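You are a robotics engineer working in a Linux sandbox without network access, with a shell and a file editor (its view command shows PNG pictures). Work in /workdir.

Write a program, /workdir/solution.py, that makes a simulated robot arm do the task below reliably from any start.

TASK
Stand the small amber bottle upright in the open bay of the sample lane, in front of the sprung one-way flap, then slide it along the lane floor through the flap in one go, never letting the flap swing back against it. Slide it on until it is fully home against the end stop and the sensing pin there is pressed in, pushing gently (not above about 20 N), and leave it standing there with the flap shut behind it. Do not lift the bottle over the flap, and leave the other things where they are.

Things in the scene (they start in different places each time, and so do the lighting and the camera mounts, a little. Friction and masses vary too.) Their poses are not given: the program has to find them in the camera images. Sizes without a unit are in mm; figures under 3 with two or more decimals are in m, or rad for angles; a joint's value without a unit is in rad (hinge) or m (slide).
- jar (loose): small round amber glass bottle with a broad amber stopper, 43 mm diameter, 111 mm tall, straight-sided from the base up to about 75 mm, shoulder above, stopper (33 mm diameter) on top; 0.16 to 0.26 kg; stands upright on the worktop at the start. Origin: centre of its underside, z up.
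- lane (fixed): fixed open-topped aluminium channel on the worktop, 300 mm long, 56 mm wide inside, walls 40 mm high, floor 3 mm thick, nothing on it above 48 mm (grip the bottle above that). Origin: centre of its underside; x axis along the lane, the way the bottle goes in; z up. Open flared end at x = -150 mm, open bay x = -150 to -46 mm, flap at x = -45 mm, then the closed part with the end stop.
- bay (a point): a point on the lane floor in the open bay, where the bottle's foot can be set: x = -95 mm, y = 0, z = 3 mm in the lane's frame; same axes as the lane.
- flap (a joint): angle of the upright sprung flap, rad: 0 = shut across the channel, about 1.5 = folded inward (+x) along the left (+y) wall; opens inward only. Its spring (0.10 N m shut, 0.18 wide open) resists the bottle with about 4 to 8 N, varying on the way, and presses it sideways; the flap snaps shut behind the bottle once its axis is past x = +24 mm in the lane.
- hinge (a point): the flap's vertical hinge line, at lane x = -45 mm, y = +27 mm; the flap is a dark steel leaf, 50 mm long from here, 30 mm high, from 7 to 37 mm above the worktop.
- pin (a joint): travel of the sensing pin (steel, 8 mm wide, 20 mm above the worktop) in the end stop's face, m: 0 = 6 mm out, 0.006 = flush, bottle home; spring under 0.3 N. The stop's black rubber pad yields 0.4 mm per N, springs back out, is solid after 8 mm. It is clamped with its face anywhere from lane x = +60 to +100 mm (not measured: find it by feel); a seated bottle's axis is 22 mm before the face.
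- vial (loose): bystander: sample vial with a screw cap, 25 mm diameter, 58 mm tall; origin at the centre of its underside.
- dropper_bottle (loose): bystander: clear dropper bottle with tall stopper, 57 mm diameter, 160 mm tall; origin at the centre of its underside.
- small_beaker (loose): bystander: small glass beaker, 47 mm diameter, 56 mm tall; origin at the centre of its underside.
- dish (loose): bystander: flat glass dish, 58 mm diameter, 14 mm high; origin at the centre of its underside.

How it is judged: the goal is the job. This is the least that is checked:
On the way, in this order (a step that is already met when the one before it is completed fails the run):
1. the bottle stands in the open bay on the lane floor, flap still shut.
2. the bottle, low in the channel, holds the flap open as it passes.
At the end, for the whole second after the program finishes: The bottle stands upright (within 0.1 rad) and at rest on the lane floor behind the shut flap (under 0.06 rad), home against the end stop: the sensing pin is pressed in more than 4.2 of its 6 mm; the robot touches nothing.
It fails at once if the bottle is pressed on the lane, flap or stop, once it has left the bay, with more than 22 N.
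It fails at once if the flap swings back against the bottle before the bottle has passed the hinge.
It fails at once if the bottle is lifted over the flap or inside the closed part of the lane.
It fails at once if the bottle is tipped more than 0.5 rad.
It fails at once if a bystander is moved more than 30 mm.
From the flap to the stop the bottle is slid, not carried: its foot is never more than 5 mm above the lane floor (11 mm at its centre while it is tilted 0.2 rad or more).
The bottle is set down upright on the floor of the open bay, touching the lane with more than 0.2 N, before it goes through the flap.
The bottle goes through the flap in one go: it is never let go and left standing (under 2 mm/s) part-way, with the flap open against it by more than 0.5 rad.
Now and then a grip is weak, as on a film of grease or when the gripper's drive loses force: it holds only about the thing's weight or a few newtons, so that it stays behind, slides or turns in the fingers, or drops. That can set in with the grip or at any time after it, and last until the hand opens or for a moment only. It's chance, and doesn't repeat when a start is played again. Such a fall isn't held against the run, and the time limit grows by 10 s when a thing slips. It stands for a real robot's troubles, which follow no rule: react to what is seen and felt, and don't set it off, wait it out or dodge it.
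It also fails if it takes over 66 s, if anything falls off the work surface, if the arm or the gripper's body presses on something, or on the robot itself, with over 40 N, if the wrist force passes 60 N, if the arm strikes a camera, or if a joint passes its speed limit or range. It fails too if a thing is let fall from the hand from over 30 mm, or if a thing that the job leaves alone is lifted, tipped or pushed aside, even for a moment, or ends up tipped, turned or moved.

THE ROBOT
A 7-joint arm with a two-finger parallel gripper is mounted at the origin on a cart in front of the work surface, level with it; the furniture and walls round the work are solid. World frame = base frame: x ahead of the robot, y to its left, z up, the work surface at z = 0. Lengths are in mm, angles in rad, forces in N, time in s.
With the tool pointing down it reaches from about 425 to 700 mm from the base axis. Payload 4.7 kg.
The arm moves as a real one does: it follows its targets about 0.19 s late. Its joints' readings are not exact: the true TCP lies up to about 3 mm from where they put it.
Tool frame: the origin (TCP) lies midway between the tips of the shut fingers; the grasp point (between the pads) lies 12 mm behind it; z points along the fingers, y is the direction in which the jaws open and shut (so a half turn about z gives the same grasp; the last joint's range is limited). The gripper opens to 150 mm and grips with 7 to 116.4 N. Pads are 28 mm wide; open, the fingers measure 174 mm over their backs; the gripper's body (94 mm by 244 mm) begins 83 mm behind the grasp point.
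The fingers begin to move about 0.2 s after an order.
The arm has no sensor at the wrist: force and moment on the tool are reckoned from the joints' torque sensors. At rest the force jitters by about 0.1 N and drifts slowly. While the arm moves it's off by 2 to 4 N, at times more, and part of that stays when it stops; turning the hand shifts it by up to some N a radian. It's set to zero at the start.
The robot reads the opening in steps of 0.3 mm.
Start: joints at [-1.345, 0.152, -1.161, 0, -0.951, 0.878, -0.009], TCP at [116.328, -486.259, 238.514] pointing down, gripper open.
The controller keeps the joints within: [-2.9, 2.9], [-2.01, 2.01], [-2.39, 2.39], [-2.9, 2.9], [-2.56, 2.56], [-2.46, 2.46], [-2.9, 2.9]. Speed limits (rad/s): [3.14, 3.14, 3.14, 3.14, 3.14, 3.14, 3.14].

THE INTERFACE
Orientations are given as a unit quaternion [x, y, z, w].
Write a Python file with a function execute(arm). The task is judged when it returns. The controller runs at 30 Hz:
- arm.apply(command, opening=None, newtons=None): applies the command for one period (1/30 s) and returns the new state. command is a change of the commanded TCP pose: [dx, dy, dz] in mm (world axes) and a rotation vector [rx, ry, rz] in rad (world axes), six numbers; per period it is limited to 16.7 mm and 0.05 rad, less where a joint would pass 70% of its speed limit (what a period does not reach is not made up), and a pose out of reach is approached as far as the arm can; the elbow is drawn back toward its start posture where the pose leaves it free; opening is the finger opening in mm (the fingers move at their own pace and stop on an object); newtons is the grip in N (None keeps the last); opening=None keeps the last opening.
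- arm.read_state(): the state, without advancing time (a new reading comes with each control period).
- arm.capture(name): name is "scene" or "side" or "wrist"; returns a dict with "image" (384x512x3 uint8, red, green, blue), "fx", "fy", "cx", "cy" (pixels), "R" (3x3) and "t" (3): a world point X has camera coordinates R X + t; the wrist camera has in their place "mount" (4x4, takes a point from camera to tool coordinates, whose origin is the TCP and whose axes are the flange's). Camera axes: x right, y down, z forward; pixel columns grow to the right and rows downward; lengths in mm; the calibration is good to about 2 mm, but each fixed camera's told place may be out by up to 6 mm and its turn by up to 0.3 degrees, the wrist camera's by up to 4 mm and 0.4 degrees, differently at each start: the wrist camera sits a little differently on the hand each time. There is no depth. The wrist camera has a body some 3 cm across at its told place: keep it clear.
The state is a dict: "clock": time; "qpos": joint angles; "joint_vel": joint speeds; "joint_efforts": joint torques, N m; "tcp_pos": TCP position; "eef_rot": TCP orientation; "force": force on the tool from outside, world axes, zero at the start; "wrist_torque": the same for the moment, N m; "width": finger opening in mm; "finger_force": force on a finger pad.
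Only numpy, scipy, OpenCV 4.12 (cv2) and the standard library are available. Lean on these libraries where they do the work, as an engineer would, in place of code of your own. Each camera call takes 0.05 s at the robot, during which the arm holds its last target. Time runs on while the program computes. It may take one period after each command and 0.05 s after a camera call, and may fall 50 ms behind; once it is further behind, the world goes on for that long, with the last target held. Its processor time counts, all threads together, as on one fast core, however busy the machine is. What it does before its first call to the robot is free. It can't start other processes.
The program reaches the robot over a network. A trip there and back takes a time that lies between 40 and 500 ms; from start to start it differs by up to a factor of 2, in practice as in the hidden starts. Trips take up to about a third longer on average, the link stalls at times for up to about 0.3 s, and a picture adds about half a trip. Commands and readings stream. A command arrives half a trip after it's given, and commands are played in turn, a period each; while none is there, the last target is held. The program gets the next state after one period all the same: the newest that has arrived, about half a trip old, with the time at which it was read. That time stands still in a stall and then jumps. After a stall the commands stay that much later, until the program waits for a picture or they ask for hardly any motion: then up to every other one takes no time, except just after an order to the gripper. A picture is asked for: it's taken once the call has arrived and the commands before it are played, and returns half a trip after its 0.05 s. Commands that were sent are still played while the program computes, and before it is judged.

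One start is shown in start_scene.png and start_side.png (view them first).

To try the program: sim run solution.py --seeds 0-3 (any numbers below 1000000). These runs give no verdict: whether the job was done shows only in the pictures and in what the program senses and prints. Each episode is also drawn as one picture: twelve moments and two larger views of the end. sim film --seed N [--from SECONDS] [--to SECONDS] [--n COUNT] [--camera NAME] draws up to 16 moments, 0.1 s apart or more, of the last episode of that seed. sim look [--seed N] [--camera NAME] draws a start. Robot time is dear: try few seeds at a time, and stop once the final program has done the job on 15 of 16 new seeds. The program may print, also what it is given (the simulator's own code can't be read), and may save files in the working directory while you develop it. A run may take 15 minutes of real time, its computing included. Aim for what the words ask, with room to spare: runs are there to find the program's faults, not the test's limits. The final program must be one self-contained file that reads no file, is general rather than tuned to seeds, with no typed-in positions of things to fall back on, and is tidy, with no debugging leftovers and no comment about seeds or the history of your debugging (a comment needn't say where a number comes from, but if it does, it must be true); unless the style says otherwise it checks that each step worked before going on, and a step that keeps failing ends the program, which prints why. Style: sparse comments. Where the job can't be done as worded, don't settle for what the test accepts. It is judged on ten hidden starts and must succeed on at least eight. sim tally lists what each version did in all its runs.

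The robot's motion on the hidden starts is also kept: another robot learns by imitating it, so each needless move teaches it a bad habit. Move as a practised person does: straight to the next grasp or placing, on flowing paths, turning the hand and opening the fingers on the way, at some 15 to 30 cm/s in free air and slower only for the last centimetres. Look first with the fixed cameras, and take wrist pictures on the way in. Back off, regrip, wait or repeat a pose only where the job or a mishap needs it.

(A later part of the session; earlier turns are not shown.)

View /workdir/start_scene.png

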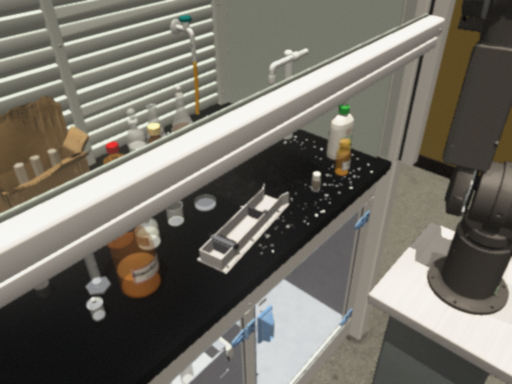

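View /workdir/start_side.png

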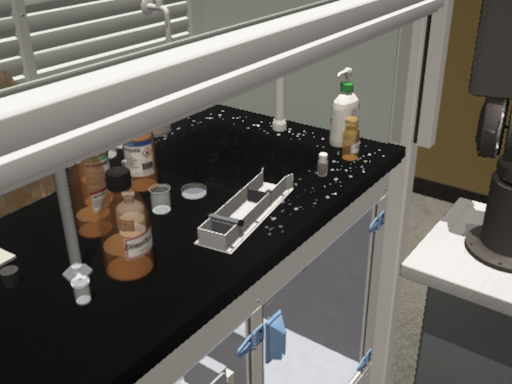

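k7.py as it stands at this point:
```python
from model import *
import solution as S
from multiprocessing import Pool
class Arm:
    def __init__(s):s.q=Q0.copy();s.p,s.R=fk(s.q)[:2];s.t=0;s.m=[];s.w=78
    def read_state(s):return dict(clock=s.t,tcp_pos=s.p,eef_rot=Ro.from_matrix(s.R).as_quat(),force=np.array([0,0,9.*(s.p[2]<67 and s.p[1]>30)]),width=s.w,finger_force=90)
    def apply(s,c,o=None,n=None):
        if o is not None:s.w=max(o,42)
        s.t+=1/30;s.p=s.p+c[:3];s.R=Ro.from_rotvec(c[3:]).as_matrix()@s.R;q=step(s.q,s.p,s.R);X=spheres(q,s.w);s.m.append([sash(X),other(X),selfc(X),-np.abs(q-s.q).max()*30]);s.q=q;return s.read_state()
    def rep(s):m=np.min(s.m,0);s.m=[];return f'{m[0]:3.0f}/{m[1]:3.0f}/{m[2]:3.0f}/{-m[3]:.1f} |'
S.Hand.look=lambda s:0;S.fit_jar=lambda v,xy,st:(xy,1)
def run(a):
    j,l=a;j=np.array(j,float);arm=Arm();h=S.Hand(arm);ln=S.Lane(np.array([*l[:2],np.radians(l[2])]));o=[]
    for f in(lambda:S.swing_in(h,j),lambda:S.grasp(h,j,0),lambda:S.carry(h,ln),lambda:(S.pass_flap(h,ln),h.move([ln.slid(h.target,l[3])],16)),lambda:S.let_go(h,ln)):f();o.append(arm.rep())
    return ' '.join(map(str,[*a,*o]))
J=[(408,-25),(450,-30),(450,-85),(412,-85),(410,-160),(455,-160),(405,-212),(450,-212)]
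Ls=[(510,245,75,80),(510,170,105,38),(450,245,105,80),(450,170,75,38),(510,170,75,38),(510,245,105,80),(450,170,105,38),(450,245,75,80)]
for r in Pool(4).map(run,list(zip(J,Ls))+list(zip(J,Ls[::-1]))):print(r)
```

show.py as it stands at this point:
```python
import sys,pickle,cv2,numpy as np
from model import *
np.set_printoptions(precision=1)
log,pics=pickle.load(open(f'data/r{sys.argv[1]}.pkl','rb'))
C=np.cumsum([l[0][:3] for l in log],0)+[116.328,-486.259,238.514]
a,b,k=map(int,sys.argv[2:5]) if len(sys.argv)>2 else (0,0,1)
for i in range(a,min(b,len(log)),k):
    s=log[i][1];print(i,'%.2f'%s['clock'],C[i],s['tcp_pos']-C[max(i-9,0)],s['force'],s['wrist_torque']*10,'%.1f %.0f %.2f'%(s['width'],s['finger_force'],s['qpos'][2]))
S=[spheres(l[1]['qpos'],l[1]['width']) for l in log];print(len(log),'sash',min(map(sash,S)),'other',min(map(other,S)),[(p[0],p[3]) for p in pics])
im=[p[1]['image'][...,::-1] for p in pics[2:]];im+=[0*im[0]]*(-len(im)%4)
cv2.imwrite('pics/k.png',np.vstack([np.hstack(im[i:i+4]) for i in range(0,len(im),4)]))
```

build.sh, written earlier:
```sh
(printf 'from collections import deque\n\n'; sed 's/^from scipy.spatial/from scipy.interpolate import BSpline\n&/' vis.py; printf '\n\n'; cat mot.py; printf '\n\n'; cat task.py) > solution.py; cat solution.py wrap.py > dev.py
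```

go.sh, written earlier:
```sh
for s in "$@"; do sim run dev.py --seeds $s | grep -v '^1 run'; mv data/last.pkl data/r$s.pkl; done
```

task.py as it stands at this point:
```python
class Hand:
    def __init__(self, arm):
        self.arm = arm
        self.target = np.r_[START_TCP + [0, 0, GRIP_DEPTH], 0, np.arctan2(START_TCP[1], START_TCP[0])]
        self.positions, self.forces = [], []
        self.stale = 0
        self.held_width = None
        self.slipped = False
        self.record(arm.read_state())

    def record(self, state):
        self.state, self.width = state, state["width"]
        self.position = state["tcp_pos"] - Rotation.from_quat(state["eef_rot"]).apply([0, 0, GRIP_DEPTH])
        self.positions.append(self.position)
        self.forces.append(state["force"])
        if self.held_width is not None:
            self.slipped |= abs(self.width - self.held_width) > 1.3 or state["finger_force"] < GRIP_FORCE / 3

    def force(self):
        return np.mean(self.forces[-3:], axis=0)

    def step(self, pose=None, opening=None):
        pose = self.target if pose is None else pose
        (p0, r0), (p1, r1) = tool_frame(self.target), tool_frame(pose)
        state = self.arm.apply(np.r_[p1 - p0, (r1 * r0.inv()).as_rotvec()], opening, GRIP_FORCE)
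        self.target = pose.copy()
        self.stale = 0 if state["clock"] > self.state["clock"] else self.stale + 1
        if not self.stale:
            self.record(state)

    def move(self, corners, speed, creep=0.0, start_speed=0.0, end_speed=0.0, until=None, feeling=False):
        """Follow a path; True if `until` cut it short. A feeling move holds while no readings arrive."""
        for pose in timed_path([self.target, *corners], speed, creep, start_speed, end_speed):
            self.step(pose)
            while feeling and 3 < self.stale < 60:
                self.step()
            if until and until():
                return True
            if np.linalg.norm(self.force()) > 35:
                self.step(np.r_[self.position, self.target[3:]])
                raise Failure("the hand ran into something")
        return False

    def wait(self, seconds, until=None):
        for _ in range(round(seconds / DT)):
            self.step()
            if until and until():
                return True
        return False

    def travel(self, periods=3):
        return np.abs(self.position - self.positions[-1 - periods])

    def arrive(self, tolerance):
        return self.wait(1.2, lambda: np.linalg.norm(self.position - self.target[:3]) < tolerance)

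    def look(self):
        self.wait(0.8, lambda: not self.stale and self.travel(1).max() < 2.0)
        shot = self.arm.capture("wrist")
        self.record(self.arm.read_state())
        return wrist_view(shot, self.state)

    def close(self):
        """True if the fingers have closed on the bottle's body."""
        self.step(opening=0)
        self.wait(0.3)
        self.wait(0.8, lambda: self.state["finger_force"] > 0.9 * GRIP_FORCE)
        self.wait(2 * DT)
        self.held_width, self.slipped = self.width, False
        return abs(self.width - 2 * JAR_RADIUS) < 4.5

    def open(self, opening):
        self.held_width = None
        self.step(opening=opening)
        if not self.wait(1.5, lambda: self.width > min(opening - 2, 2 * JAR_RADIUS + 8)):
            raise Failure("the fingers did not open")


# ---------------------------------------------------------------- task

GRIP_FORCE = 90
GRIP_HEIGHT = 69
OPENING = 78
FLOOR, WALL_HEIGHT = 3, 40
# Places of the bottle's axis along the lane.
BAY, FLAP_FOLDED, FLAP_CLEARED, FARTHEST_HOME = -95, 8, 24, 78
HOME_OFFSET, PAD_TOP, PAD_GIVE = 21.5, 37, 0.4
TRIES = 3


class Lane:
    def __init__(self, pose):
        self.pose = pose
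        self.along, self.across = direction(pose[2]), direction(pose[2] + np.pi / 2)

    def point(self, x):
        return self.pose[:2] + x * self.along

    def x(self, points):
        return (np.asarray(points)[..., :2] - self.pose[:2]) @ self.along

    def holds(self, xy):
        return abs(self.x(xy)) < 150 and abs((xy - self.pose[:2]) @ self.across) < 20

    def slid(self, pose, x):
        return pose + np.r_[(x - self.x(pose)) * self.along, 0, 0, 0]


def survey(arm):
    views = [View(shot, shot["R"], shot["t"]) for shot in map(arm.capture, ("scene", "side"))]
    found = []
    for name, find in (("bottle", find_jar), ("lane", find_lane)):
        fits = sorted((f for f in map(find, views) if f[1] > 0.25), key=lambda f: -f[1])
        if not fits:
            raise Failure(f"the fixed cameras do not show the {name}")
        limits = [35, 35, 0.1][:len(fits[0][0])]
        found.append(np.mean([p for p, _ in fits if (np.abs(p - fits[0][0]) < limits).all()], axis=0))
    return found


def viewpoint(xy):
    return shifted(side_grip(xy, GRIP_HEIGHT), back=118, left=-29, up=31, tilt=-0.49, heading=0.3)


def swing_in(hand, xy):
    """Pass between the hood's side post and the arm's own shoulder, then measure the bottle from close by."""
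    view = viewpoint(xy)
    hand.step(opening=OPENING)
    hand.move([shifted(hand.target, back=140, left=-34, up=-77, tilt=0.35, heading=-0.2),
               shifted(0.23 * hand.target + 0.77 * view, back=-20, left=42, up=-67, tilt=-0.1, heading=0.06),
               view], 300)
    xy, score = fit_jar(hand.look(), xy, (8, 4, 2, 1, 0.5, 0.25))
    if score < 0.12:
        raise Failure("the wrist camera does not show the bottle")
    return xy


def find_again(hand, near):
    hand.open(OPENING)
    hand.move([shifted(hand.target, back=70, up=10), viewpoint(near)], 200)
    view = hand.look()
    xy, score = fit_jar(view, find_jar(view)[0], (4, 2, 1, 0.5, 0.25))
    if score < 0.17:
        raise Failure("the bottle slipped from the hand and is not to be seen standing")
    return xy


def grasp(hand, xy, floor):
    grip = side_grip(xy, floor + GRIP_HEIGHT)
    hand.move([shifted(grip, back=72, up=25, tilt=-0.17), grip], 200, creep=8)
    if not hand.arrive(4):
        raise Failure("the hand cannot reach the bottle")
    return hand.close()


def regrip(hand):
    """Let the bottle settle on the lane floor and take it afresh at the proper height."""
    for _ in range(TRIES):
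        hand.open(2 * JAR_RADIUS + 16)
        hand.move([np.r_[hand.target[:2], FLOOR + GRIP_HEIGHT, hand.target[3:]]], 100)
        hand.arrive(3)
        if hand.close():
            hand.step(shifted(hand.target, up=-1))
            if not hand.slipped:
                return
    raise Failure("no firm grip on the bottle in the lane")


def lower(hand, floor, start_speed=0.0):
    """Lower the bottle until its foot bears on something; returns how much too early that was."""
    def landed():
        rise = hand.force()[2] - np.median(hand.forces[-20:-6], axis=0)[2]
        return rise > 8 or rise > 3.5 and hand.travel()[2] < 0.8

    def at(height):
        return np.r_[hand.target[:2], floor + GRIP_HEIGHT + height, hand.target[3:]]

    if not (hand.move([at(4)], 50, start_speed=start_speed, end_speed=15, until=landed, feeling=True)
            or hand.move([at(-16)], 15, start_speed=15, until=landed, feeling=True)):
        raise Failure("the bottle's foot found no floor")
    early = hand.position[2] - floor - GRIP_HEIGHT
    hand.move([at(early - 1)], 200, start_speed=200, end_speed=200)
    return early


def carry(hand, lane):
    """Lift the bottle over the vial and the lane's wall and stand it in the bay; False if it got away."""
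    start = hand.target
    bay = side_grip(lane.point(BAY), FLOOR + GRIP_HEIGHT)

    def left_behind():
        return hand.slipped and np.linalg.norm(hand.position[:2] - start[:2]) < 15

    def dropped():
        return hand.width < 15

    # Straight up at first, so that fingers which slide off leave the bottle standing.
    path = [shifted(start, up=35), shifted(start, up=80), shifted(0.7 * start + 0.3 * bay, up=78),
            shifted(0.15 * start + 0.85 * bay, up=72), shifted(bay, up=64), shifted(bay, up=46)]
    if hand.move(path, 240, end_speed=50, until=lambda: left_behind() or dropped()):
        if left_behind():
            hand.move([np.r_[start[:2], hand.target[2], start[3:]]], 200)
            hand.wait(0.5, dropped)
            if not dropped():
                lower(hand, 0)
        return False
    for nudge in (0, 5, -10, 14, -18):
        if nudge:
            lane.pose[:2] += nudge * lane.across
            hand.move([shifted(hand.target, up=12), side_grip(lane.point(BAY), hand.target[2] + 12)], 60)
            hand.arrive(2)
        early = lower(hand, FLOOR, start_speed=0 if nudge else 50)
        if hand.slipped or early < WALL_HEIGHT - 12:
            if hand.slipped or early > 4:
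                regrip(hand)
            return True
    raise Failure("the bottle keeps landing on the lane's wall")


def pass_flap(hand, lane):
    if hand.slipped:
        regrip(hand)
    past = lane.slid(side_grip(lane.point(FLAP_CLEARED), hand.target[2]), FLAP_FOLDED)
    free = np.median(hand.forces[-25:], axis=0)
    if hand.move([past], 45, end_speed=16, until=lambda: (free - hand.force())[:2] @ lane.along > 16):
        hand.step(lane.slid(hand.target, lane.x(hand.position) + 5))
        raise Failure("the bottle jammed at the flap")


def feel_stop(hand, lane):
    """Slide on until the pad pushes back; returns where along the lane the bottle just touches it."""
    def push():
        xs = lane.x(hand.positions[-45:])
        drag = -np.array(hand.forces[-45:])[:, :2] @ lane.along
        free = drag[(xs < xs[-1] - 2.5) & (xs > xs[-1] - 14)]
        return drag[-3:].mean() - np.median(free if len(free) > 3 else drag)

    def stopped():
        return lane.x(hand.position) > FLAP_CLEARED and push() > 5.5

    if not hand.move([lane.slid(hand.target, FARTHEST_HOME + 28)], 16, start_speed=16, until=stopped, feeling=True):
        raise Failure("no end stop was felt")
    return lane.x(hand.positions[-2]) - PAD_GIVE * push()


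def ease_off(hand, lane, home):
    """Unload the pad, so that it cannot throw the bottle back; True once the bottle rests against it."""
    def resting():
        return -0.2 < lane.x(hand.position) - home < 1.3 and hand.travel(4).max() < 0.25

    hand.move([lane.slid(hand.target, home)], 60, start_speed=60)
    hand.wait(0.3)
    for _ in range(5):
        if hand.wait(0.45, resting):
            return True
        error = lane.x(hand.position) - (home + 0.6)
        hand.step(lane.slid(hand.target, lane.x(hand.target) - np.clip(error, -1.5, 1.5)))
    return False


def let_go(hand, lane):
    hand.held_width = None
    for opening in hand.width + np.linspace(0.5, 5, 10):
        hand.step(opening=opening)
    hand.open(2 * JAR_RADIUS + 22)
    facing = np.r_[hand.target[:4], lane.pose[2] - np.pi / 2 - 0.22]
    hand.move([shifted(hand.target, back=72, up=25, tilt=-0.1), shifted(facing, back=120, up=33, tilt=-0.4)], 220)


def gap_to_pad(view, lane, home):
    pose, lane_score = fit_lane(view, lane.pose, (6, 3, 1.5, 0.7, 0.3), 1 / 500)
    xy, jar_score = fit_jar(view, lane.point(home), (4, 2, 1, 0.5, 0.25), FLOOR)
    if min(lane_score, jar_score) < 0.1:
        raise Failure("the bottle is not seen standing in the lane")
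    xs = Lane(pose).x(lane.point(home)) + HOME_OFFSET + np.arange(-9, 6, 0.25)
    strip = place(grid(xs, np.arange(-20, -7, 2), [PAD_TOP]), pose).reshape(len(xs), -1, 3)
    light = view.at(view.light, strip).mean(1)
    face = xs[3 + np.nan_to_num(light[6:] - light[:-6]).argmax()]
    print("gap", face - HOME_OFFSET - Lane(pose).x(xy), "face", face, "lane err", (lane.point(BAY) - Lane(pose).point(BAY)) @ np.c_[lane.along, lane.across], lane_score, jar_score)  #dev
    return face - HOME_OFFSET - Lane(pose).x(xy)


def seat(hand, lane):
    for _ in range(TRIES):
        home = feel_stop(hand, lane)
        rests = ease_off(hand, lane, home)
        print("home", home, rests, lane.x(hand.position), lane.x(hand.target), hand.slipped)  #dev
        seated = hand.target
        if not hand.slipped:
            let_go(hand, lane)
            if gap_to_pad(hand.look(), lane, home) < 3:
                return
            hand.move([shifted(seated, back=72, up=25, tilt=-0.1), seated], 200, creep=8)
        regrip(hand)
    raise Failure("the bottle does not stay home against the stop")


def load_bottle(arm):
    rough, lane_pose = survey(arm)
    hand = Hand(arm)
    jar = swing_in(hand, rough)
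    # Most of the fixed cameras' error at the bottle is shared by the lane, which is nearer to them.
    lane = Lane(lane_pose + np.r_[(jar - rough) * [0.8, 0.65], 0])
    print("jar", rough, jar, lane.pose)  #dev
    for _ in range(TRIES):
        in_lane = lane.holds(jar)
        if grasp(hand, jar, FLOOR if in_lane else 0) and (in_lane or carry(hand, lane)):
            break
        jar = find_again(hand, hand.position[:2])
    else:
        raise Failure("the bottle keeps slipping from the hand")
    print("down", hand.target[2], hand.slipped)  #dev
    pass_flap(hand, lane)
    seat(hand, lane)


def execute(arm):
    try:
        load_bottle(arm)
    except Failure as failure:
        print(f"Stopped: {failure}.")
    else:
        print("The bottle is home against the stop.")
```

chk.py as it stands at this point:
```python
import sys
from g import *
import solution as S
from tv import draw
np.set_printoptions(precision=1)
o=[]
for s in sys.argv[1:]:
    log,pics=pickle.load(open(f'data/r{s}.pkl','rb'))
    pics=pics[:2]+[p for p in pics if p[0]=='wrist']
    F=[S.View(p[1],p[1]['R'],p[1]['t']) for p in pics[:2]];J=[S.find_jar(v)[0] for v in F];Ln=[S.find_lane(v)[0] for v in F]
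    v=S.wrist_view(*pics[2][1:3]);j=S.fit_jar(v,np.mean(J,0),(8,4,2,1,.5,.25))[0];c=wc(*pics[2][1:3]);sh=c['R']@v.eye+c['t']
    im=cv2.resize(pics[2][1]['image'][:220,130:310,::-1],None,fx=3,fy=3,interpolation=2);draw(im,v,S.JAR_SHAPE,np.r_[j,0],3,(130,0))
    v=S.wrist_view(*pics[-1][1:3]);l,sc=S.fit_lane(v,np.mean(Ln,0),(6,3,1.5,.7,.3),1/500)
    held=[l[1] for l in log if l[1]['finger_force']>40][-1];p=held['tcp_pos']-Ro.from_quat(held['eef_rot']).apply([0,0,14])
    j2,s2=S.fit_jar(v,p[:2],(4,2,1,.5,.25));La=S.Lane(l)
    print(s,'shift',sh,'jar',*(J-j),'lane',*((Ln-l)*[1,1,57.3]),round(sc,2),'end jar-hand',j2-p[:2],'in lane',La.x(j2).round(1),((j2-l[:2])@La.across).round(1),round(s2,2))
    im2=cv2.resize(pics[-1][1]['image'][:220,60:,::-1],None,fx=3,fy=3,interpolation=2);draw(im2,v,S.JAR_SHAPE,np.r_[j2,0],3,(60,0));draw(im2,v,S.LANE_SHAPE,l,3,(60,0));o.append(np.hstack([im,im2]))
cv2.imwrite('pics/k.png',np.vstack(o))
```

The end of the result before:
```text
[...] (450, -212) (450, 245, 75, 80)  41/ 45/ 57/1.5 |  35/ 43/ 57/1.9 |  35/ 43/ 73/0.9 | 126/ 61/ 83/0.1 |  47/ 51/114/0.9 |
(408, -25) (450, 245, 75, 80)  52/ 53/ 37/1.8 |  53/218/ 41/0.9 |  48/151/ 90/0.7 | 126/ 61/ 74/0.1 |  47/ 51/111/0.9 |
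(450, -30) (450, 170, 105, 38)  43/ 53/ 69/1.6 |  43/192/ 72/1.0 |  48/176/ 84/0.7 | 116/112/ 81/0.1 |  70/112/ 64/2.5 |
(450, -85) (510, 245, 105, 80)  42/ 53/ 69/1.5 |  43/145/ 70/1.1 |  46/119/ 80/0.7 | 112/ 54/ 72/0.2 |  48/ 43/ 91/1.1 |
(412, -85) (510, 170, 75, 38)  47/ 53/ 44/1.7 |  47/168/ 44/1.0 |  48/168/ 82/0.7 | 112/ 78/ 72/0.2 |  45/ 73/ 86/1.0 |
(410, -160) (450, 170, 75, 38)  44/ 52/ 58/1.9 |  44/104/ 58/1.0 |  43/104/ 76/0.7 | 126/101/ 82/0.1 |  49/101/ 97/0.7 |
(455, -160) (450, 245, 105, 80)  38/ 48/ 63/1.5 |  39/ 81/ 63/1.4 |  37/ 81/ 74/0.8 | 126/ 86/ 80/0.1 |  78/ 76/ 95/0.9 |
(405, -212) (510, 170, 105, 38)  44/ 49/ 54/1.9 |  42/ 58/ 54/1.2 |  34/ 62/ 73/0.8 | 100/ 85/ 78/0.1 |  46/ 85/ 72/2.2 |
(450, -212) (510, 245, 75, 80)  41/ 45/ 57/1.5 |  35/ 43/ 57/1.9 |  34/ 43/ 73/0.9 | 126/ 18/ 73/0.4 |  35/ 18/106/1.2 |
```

```bash
cd /workdir; python3 - <<'E'
import re
s=open('vis.py').read()
s=re.sub(r"JAR_SHAPE = .*","JAR_SHAPE = [rings((20.4, 5), (20.8, 12), (20.8, 69), (14, 88)), rings((16.8, 97), (14.5, 109.5))]",s)
open('vis.py','w').write(s)
s=open('task.py').read()
s=s.replace("lane.pose[2] - np.pi / 2 - 0.22]","min(lane.pose[2] - np.pi / 2 - 0.22, hand.target[4] + 0.1)]")
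open('task.py','w').write(s)
s=open('chk.py').read()
s=s.replace("[:220,130:310,::-1]","[:200,180:340,::-1]").replace("(130,0)","(180,0)").replace("[:220,60:,::-1]","[:200,150:310,::-1]").replace("(60,0)","(150,0)").replace("(4,2,1,.5,.25));La","(4,2,1,.5,.25),3);La").replace("draw(im2,v,S.JAR_SHAPE,","draw(im2,v,[a+[0,0,3] for a in S.JAR_SHAPE],")
s=s.replace("cv2.imwrite('pics/k.png',np.vstack(o))","o+=[0*o[0]]*(len(o)%2);cv2.imwrite('pics/k.png',np.vstack([np.hstack(o[i:i+2]) for i in range(0,len(o),2)]))")
open('chk.py','w').write(s)
E
sh build.sh; OMP_NUM_THREADS=1 python3 k7.py | grep 105; sh go.sh 2 3 4 7; python3 chk.py 2 3 4 7
```

View /workdir/pics/k.png

```text
(450, -30) (510, 170, 105, 38)  43/ 53/ 69/1.6 |  43/192/ 72/1.0 |  49/167/ 80/0.7 |  92/ 85/ 74/0.1 |  46/ 85/ 78/1.0 |
(450, -85) (450, 245, 105, 80)  42/ 53/ 69/1.5 |  43/145/ 70/1.1 |  48/132/ 80/0.7 | 126/ 86/ 77/0.1 |  78/ 76/105/0.8 |
(455, -160) (510, 245, 105, 80)  38/ 48/ 63/1.5 |  39/ 81/ 63/1.4 |  36/ 81/ 74/0.8 | 118/ 54/ 72/0.1 |  48/ 43/ 92/1.1 |
(405, -212) (450, 170, 105, 38)  44/ 49/ 54/1.9 |  42/ 58/ 54/1.2 |  34/ 62/ 73/0.8 | 124/112/ 87/0.1 |  66/112/ 97/0.8 |
(450, -30) (450, 170, 105, 38)  43/ 53/ 69/1.6 |  43/192/ 72/1.0 |  48/176/ 84/0.7 | 116/112/ 81/0.1 |  66/112/ 93/0.8 |
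(450, -85) (510, 245, 105, 80)  42/ 53/ 69/1.5 |  43/145/ 70/1.1 |  46/119/ 80/0.7 | 112/ 54/ 72/0.2 |  48/ 43/ 92/1.1 |
(455, -160) (450, 245, 105, 80)  38/ 48/ 63/1.5 |  39/ 81/ 63/1.4 |  37/ 81/ 74/0.8 | 126/ 86/ 80/0.1 |  78/ 76/107/0.8 |
(405, -212) (510, 170, 105, 38)  44/ 49/ 54/1.9 |  42/ 58/ 54/1.2 |  34/ 62/ 73/0.8 | 100/ 85/ 78/0.1 |  46/ 85/ 81/1.0 |
seed 2: ran (22.7 s, 0.16 s of it while the program computed)
  peaks (forces smoothed over 0.04 s; joint_speed as a share of its limit): {'wrist_N': 28.54, 'joint_speed': 0.51}
  printed:
    jar [428.  -34.5] [428.5  -54.75] [463.425 209.511   1.408]
    down 70.75345640648183 False
    home 41.72787711107757 False 40.40354374716182 49.22787711107758 False
    gap 2.734849109188758 face 66.26676873015073 lane err [ 4.543 -4.125] 0.4616427 0.3897482
    The bottle is home against the stop.
seed 2 drawn, picture: /workdir/pics/film_19_2.png
seed 3: ran (30.37 s, 0.12 s of it while the program computed)
  peaks (forces smoothed over 0.04 s; joint_speed as a share of its limit): {'wrist_N': 18.07, 'joint_speed': 0.48}
  printed:
    jar [436. -60.] [428.75 -59.25] [488.283 175.607   1.556]
    down 71.13498390531954 False
    home 42.29274134209896 True 42.093163248817305 47.6948615081595 False
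    gap 3.0176650054213496 face 70.6272027474544 lane err [ 1.895 -5.78 ] 0.4130199 0.32599965
    home 44.20286752410405 True 44.95417241555874 44.20286752410406 True
    home 43.02428067127916 True 44.05535824966498 43.02428067127915 False
    gap 2.7705699987545103 face 70.67796668301492 lane err [ 1.177 -4.846] 0.4042602 0.32531255
    The bottle is home against the stop.
seed 3 drawn, picture: /workdir/pics/film_20_3.png
seed 4: ran (22.57 s, 0.08 s of it while the program computed)
  peaks (forces smoothed over 0.04 s; joint_speed as a share of its limit): {'wrist_N': 17.43, 'joint_speed': 0.47}
  printed:
    jar [ 446.5 -180. ] [ 449.  -181.5] [464.1   215.387   1.72 ]
    down 71.00004087987114 False
    home 46.89930028951368 False 46.51969598721421 52.995316431355015 False
    gap 1.7103555125479133 face 72.12602292221268 lane err [ 7.375 -7.004] 0.4883007 0.31856334
    The bottle is home against the stop.
seed 4 drawn, picture: /workdir/pics/film_21_4.png
seed 7: ran (12.2 s, 0.07 s of it while the program computed)
  peaks (forces smoothed over 0.04 s; joint_speed as a share of its limit): {'wrist_N': 31.18, 'joint_speed': 0.47}
  printed:
    jar [ 443. -185.] [ 446.75 -185.5 ] [471.898 194.565   1.321]
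    down 71.05738587401783 False
    Stopped: the bottle jammed at the flap.
seed 7 drawn, picture: /workdir/pics/film_22_7.png
2 shift [ 0.2 -0.6 -0. ] jar [-4.5 19.8] [ 3.5 20.8] lane [ 0.2 17.4 -0. ] [ 8.8 17.   0.2] 0.46 end jar-hand [-5.5 -2.8] in lane 42.4 -4.4 0.39
3 shift [ 0.5  1.8 -0. ] jar [6.2 4.2] [ 8.2 -5.8] lane [11.   3.5 -0.3] [11.6 -2.7 -0.2] 0.41 end jar-hand [-2.2  1.2] in lane 46.2 -3.6 0.33
4 shift [ 0.8  4.3 -0. ] jar [ 1.  -6.5] [-6.   9.5] lane [ 8.3  7.5 -1.2] [ 2.3 11.9 -0.7] 0.49 end jar-hand [-4.2 -5.5] in lane 49.3 -4.1 0.32
7 shift [2.3 2.  0. ] jar [-9.8  3.5] [ 2.2 -2.5] lane [-4.1  0.4 -0.2] [ 4.1 -0.4  0.2] 0.0 end jar-hand [0. 0.] in lane -69.1 -6.6 0.0
```

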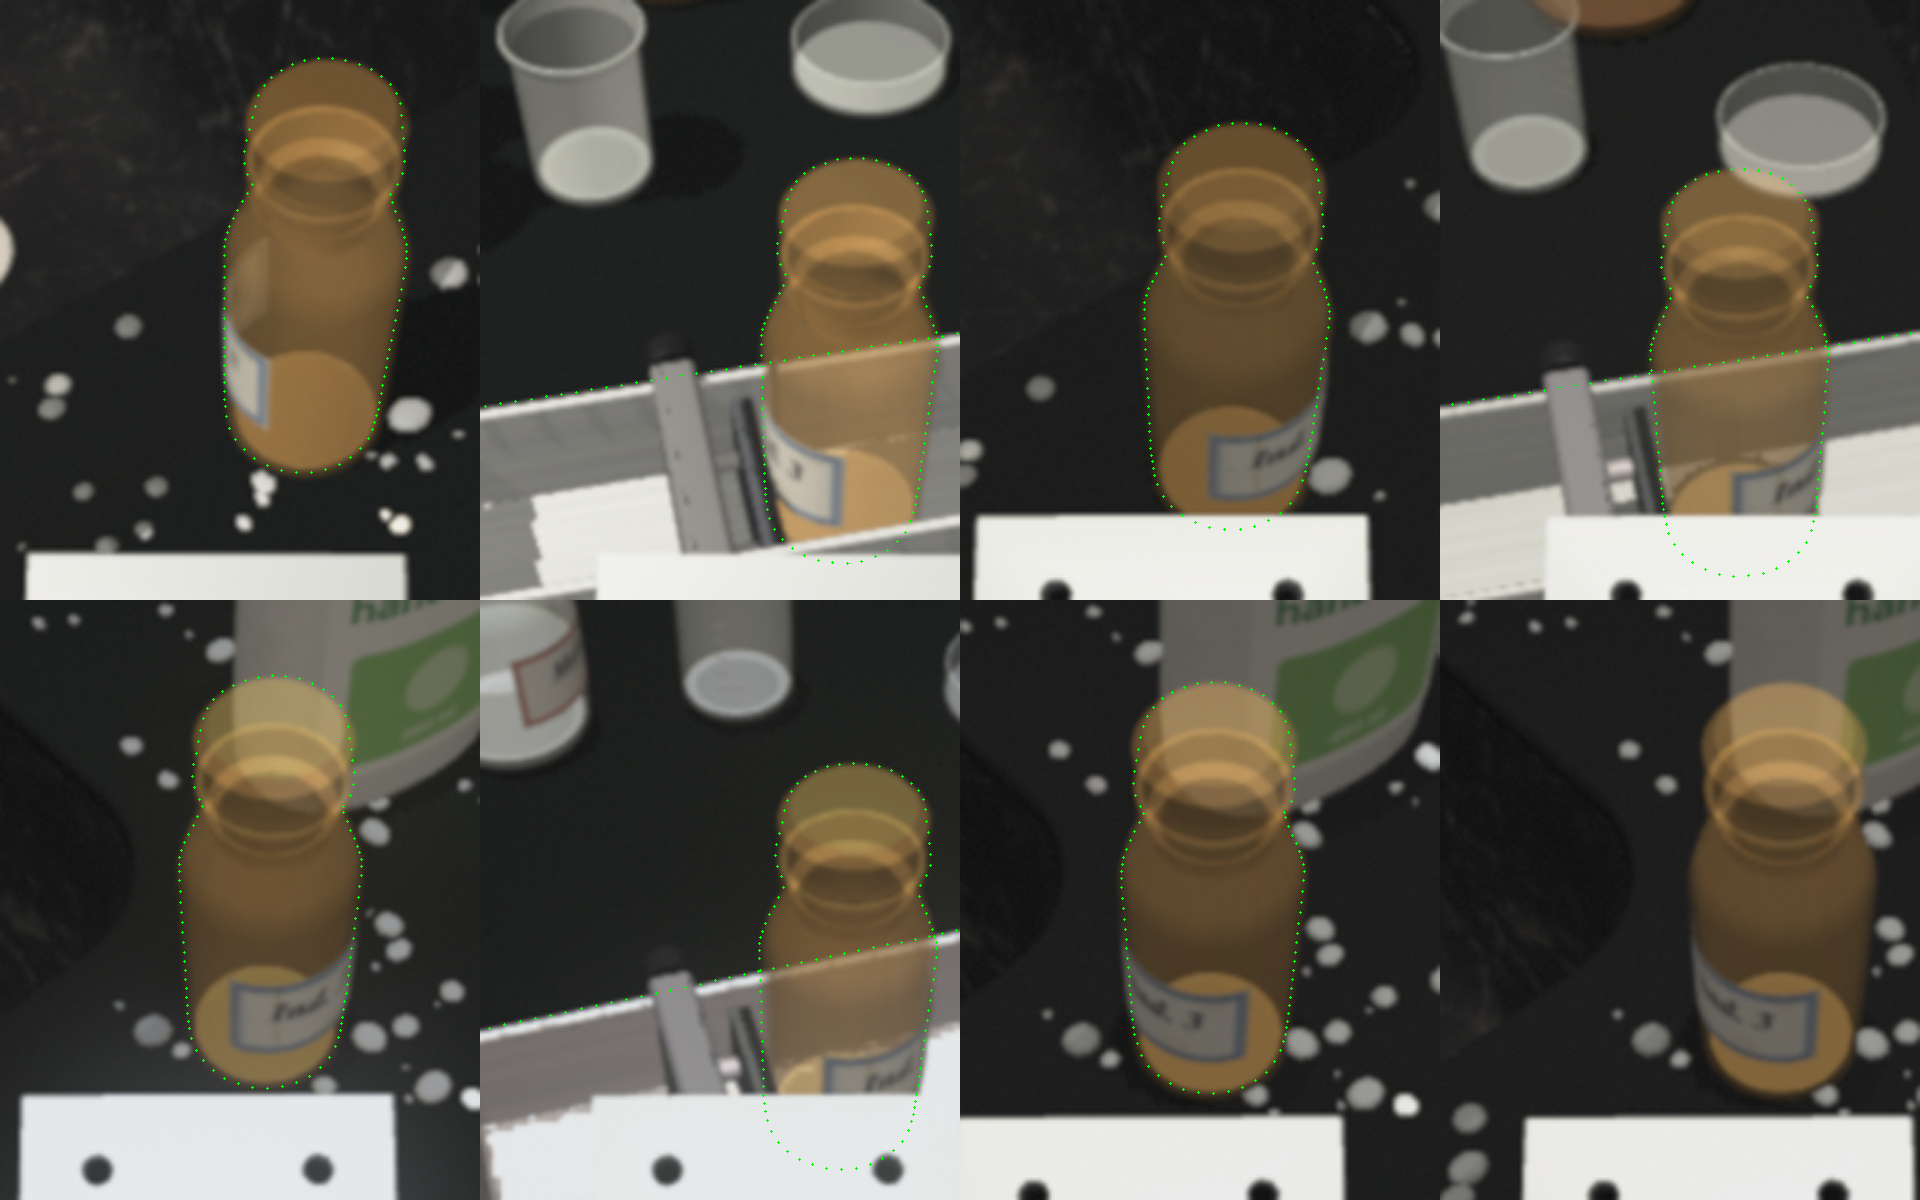

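```bash
cd /workdir; python3 show.py 7 236 400 3; python3 show.py 2 210 640 6
```

```text
236 8.45 [459.2  95.   70.2] [-0.   0.4 -1.6] [-2.4  0.5 -0.9] [13.3 20.  -1.8] 41.7 89 -2.16
239 8.55 [459.2  95.   68.7] [-0.   0.2 -1.3] [-2.3 -0.1  0.4] [11.5 19.4 -2.2] 41.7 89 -2.16
242 8.65 [459.2  95.   67.3] [0.  0.1 0.2] [-3.  -0.1 -0.4] [12.2 20.1 -2.5] 41.7 89 -2.16
245 8.75 [459.2  95.   65.8] [ 0.   0.  -0.1] [-2.8  0.3 -0.5] [12.7 19.8 -2.1] 41.7 89 -2.17
248 8.84 [459.2  95.   64.3] [ 0.   0.1 -0.2] [-2.7  0.8 -1.1] [13.9 20.3 -1.8] 41.7 89 -2.17
251 8.94 [459.2  95.   62.8] [ 0.1 -0.   0.2] [-3.   1.3  0.4] [13.  17.6 -1.2] 41.7 89 -2.17
254 9.04 [459.2  95.   61.3] [ 0.4 -0.3  1.6] [-4.4  3.1  4.4] [10.2 12.5 -1.1] 41.7 89 -2.17
257 9.15 [459.3  95.3  66.3] [ 0.6 -0.5  3. ] [-6.1  4.1  7.3] [ 7.4  8.  -1.5] 41.7 89 -2.17
260 9.24 [460.2  98.5  66.3] [ 0.8 -0.7  4.5] [-6.6  4.6  9.4] [ 5.7  5.2 -1. ] 41.7 89 -2.17
263 9.35 [461.1 102.1  66.3] [ 0.8 -0.6  6. ] [-6.4  4.5  7.5] [ 8.1  8.  -0.7] 41.7 89 -2.17
266 9.44 [462.1 105.7  66.3] [ 0.9 -0.7  1.1] [-7.4  2.9  6.2] [ 7.6 11.4 -3.9] 41.7 89 -2.17
269 9.54 [463.1 109.3  66.3] [ 0.6 -2.9  1.3] [-6.8  2.4  5.1] [ 5.8 14.6 -5.8] 41.7 89 -2.18
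272 9.64 [464.1 112.9  66.3] [ 0.2 -5.6  1.3] [-7.   0.5  5. ] [ 5.4 14.5 -9.4] 41.7 89 -2.18
275 9.74 [465.  116.5  66.3] [ 0.7 -8.6  1.3] [-12.1   0.3   5.5] [  5.   17.6 -13.9] 41.7 89 -2.19
278 9.84 [466.  120.1  66.3] [ -0.1 -12.1   1.3] [-15.5  -2.3   6. ] [  1.5  20.2 -24. ] 41.7 89 -2.19
281 9.95 [467.  123.7  66.3] [ -0.9 -15.4   1.4] [-17.6  -5.    6. ] [ -1.8  23.6 -32.8] 41.7 89 -2.20
284 10.05 [467.9 127.4  66.3] [ -1.5 -17.9   1.5] [-18.5  -6.7   6. ] [ -4.   25.1 -36.4] 41.7 89 -2.20
287 10.15 [468.9 131.   66.3] [ -1.4 -17.9   1.5] [-20.3  -5.4   3.2] [ -0.4  29.4 -36.2] 41.7 89 -2.21
290 10.24 [469.8 134.6  66.3] [ -1.5 -18.4   1.5] [-20.2  -5.2   1.6] [  1.8  31.8 -35.6] 41.7 89 -2.21
293 10.35 [470.8 138.2  66.3] [ -1.4 -18.5   1.5] [-21.5  -6.4   2.6] [ -0.9  31.9 -38.6] 41.7 89 -2.22
296 10.45 [471.8 141.8  66.3] [ -1.5 -19.2   1.5] [-23.9  -5.3   3.8] [ -0.9  33.3 -40.8] 41.7 89 -2.22
299 10.55 [472.7 145.4  66.3] [ -1.6 -19.9   1.5] [-25.5  -6.3   3.8] [ -2.3  34.2 -43.6] 41.7 89 -2.23
302 10.65 [473.7 149.1  66.3] [ -1.7 -20.6   1.6] [-26.8  -7.5   5. ] [ -5.1  34.3 -46.6] 41.7 89 -2.23
305 10.75 [474.6 152.7  66.3] [ -1.9 -21.9   1.6] [-28.9 -10.3   4.4] [ -7.5  37.7 -53.1] 41.7 90 -2.23
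308 sash 37.291899584859586 other 47.19020539754019 [('scene', 0), ('side', 0), ('wrist', 82)]
210 7.51 [459.1 108.6 102. ] [-1.   0.1 -1.9] [-1.9  1.6  1.1] [10.3 16.1  2.7] 40.9 90 -2.22
216 7.71 [459.1 108.6  92.3] [-0.2  2.  -1.9] [-1.4  0.3  0.8] [ 9.7 16.2  1.3] 40.9 90 -2.22
222 7.91 [459.1 108.6  82.7] [ 0.3  1.8 -2. ] [-1.1  0.3  1.4] [10.2 16.1  1.2] 40.9 90 -2.22
228 8.11 [459.1 108.6  73.1] [ 0.6  1.8 -2.1] [-0.7  1.1  3.6] [11.8 16.   0.8] 40.9 90 -2.22
234 8.31 [459.1 108.6  69.2] [ 0.3  0.7 -2.2] [-1.5  1.4  1.2] [10.4 16.5  1.3] 40.9 90 -2.22
240 8.51 [459.1 108.6  66.3] [ 0.1  0.3 -0.3] [-0.1  0.6  2. ] [10.9 16.4  0. ] 40.9 90 -2.23
246 8.71 [459.1 108.6  63.3] [ 0.  -0.  -0.7] [-1.4  0.6  1.1] [ 9.6 14.1  1.5] 40.9 90 -2.23
252 8.91 [459.3 109.7  66. ] [ 0.8 -0.5  2.3] [-5.   3.1 13.5] [ 0.4  0.8 -0.2] 40.9 90 -2.22
258 9.11 [460.6 117.   66. ] [ 1.1 -0.4  5.2] [-5.3  2.5 12.5] [ 0.8  2.5 -1.5] 40.9 90 -2.22
264 9.31 [462.  124.4  66. ] [ 0.9 -3.6  1.3] [-5.5 -3.3 10.7] [-4.2  3.4 -8.3] 40.9 90 -2.23
270 9.51 [463.3 131.7  66. ] [ 1.9 -9.   1.3] [-4.4 -5.1  9.5] [-3.2  4.1 -7.1] 40.9 90 -2.24
276 9.71 [464.6 139.1  66. ] [ 2.3 -9.2  1.3] [-1.8 -3.2  8.5] [ 0.6  6.1 -4.6] 40.9 90 -2.24
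282 9.91 [465.9 146.5  66. ] [ 2.5 -9.2  1.4] [-2.  -3.6  5.2] [-1.2  7.3 -4.1] 40.9 90 -2.25
288 10.11 [467.2 153.8  66. ] [ 2.7 -9.3  1.3] [-1.5 -3.3  5.5] [-1.   7.3 -4.7] 40.9 90 -2.26
294 10.31 [468.5 161.2  66. ] [  2.5 -11.6   1.4] [-0.2 -6.4  4.5] [ -3.2   9.  -10.3] 40.9 90 -2.26
300 10.51 [469.7 168.5  66. ] [  2.5 -12.6   1.4] [-3.7 -7.5  5.5] [ -5.5   9.3 -12.8] 40.9 90 -2.27
306 10.71 [471.  175.9  66. ] [  2.7 -13.2   1.5] [-0.8 -6.8  6. ] [ -5.9   9.8 -16. ] 40.9 90 -2.28
312 10.91 [472.3 183.3  66. ] [  3.  -14.1   1.5] [-0.5 -9.9  5.2] [ -6.5   8.8 -15. ] 40.9 90 -2.28
318 11.11 [473.5 190.7  66. ] [  3.3 -14.1   1.5] [-0.8 -9.2  6.8] [ -6.2   9.2 -16.2] 40.9 90 -2.29
324 11.31 [474.8 198.   66. ] [  3.3 -15.    1.5] [-4.1 -9.7  8.4] [ -7.5  10.2 -19.3] 40.9 90 -2.30
330 11.51 [476.  205.4  66. ] [  3.4 -15.6   1.5] [ -6.9 -11.    8.2] [ -9.4  10.7 -22.3] 40.9 90 -2.31
336 11.71 [477.3 212.8  66. ] [  3.5 -16.2   1.5] [ -9.  -11.5   8.1] [-10.6  12.7 -25.4] 40.9 90 -2.31
342 11.91 [477.9 216.6  66. ] [  3.4 -17.7   1.5] [-11.4 -11.2   9.2] [-11.3  15.8 -29.5] 40.9 90 -2.32
348 12.11 [478.4 219.7  66. ] [  3.1 -19.2   1.5] [-10.2 -10.6   8.1] [-11.6  14.8 -27.5] 40.9 90 -2.32
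354 12.31 [478.9 222.9  66. ] [  2.7 -21.5   1.5] [-10.3 -11.4   8.1] [-12.3  15.  -29.3] 40.9 90 -2.32
360 12.51 [479.4 226.   66. ] [  2.8 -21.7   1.6] [-12.4 -11.4   8.5] [-12.8  16.1 -30.5] 40.9 90 -2.31
366 12.71 [480.  229.2  66. ] [  3.  -21.9   1.6] [-14.5 -12.5   9.2] [-12.   17.4 -30.8] 40.9 90 -2.30
372 12.91 [480.5 232.3  66. ] [  3.1 -20.8   1.6] [-14.9 -12.    8.4] [-11.6  17.8 -29.3] 40.9 90 -2.29
378 13.11 [481.  235.5  66. ] [  3.3 -19.8   1.6] [-14.  -11.3   9. ] [-11.   16.4 -28.1] 40.9 90 -2.28
384 13.31 [481.5 238.6  66. ] [  3.4 -19.2   1.6] [-15.8 -10.5   9.3] [-10.8  16.9 -27.9] 40.9 90 -2.28
390 13.51 [482.  241.8  66. ] [  3.6 -18.3   1.5] [-16.9 -10.1  10.1] [-10.5  16.3 -26.5] 40.9 90 -2.27
396 13.71 [482.5 244.9  66. ] [  3.7 -17.9   1.6] [-17.  -10.3   8.9] [-11.9  18.1 -30.7] 40.9 90 -2.26
402 13.91 [483.1 248.   66. ] [  4.  -15.4   1.4] [-11.8  -7.5  10. ] [ -9.8  11.5 -22.8] 40.9 90 -2.25
408 14.11 [483.6 251.2  66. ] [  4.1 -15.1   1.4] [-13.4  -7.8   9.4] [-10.4  13.3 -24.4] 40.9 90 -2.24
414 14.31 [484.1 254.3  66. ] [  4.3 -14.9   1.5] [-14.4  -7.3   9.5] [-10.7  14.9 -26.1] 40.9 90 -2.23
420 14.51 [484.6 257.5  66. ] [  4.2 -15.5   1.5] [-15.   -8.2  10. ] [-11.   15.  -27.2] 40.9 90 -2.22
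426 14.71 [485.1 260.6  66. ] [  4.2 -15.7   1.5] [-15.2  -8.    9.7] [-11.4  15.4 -27.8] 40.9 90 -2.21
432 14.91 [485.6 263.8  66. ] [  4.1 -16.4   1.6] [-16.9  -8.7   9.4] [-12.   17.2 -29.3] 40.9 90 -2.20
438 15.11 [486.2 266.9  66. ] [  4.1 -16.8   1.6] [-18.8  -7.9   9.6] [-11.8  17.8 -28.9] 40.9 90 -2.19
444 15.31 [486.7 270.1  66. ] [  4.  -18.7   1.7] [-20.4  -9.8   8.4] [-13.2  22.5 -34. ] 40.9 90 -2.18
450 15.51 [487.2 273.2  66. ] [  3.8 -20.8   1.8] [-22.6 -11.3   9.9] [-14.4  25.1 -39.9] 40.9 90 -2.18
456 15.71 [486.9 271.4  66. ] [  3.8 -22.8   2. ] [-23.4 -14.6   9.6] [-17.4  25.4 -45.1] 40.9 90 -2.17
462 15.91 [484.9 259.6  66. ] [  3.4 -25.4   2.1] [-23.6 -14.    9.4] [-18.1  25.4 -45.2] 40.9 90 -2.17
468 16.11 [483.2 248.7  66. ] [  3.8 -17.1   1.4] [-7.2 -2.4 13.8] [-4.1  2.  -9.8] 40.9 90 -2.18
474 16.31 [483.  247.8  66. ] [ 4.  -7.4  0.9] [ 2.6  3.9 11.2] [ 4.6 -3.5  5.2] 40.9 90 -2.21
480 16.51 [483.  247.8  66. ] [ 3.7 -2.5  0.9] [ 3.8  4.3 10. ] [ 4.1 -3.4  5.6] 40.9 90 -2.22
486 16.71 [483.  247.8  66. ] [ 3.5 -2.6  0.9] [3.9 4.7 9.9] [ 4.5 -3.6  6.3] 40.9 90 -2.22
492 16.91 [483.  247.8  66. ] [ 3.5 -2.6  0.9] [ 3.7  4.4 10. ] [ 4.3 -3.5  6.3] 40.9 90 -2.22
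498 17.11 [483.3 249.2  66. ] [ 3.5 -2.6  0.9] [3.5 4.4 9.7] [ 4.3 -3.5  6.3] 40.9 90 -2.22
504 17.31 [483.3 249.2  66. ] [ 3.2 -4.1  0.9] [3.6 4.5 9.8] [ 4.2 -3.5  6.4] 40.9 90 -2.22
510 17.51 [483.5 250.7  66. ] [ 3.2 -4.1  1. ] [3.7 4.4 9.8] [ 4.2 -3.6  6.3] 40.9 90 -2.22
516 17.71 [483.5 250.7  66. ] [ 3.2 -4.1  0.9] [3.7 4.1 9.7] [ 4.3 -3.6  6.1] 40.9 90 -2.22
522 17.91 [483.5 250.7  66. ] [ 3.  -5.6  1. ] [ 3.4  4.5 10. ] [ 4.3 -3.7  6.6] 40.9 90 -2.22
528 18.11 [483.7 252.2  66. ] [ 3.  -5.5  1. ] [3.  3.5 8.9] [ 3.  -1.2  4. ] 40.9 90 -2.22
534 18.31 [483.7 252.2  66. ] [ 3.1 -6.9  1. ] [ 1.1  2.7 10. ] [1.4 0.2 0.7] 40.9 90 -2.22
540 18.51 [484.  253.7  66. ] [ 3.2 -6.8  1. ] [0.6 2.5 9.9] [1.3 0.1 0.3] 40.9 90 -2.22
546 18.71 [484.  253.7  66. ] [ 3.7 -6.8  1. ] [-1.8  1.2 11.5] [-0.7  0.6 -2.6] 40.9 90 -2.21
552 18.91 [484.  253.7  66. ] [ 3.7 -8.2  1.1] [-2.7  0.8 11.8] [-2.1  0.1 -4.2] 40.9 90 -2.21
558 18.97 [484.2 255.2  66. ] [ 3.7 -8.2  1.1] [-2.6  1.2 11.9] [-2.   0.1 -4.1] 40.9 90 -2.21
564 19.31 [484.2 255.2  66. ] [ 3.9 -8.9  1.2] [-3.8  0.7 11.4] [-2.3  2.1 -5.3] 40.9 90 -2.21
570 19.51 [484.2 255.2  66. ] [ 4.  -9.2 -0.1] [-1.7  2.8  2.6] [ 2.9 16.1 -0.4] 42.5 0 -2.21
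576 19.71 [484.2 255.2  66. ] [ 2.9 -7.   0.2] [-2.  -1.8  5.5] [-0.1 11.3 -4.1] 45.3 1 -2.21
582 19.91 [479.5 256.3  67.5] [ 0.4 -0.5 -0.2] [-1.  1.  2.] [ 2.4 15.3  0.8] 64.2 0 -2.20
588 20.11 [455.6 262.5  75.1] [-0.2  0.6 -0.6] [-0.8  1.1  1.8] [ 1.8 14.9  1. ] 65.0 0 -2.20
594 20.31 [421.3 273.7  84.6] [ 5.1 -1.5 -6.3] [-0.8  1.   1.1] [ 2.7 16.3  1.1] 65.0 0 -2.20
600 20.51 [392.5 286.2  90.8] [13.1 -2.8 -7.3] [-0.8 -0.2  1.4] [ 2.1 14.9  0.6] 65.0 0 -2.18
606 20.71 [375.7 295.3  93.5] [13.4 -3.1 -5.9] [0.  0.3 2.2] [ 2.6 14.2 -0.1] 65.0 0 -2.11
612 20.91 [369.8 298.9  94.2] [ 7.   1.1 -4.3] [-1.2  0.9  4.4] [ 3.6 13.2 -0.1] 65.0 0 -2.01
618 21.11 [369.6 299.1  94.2] [ 0.9  3.6 -3. ] [0.5 2.6 3.1] [ 3.1 12.4 -0.3] 65.0 0 -1.94
619 sash 46.86658407405784 other 52.12186704178629 [('scene', 0), ('side', 0), ('wrist', 91), ('wrist', 619)]
```

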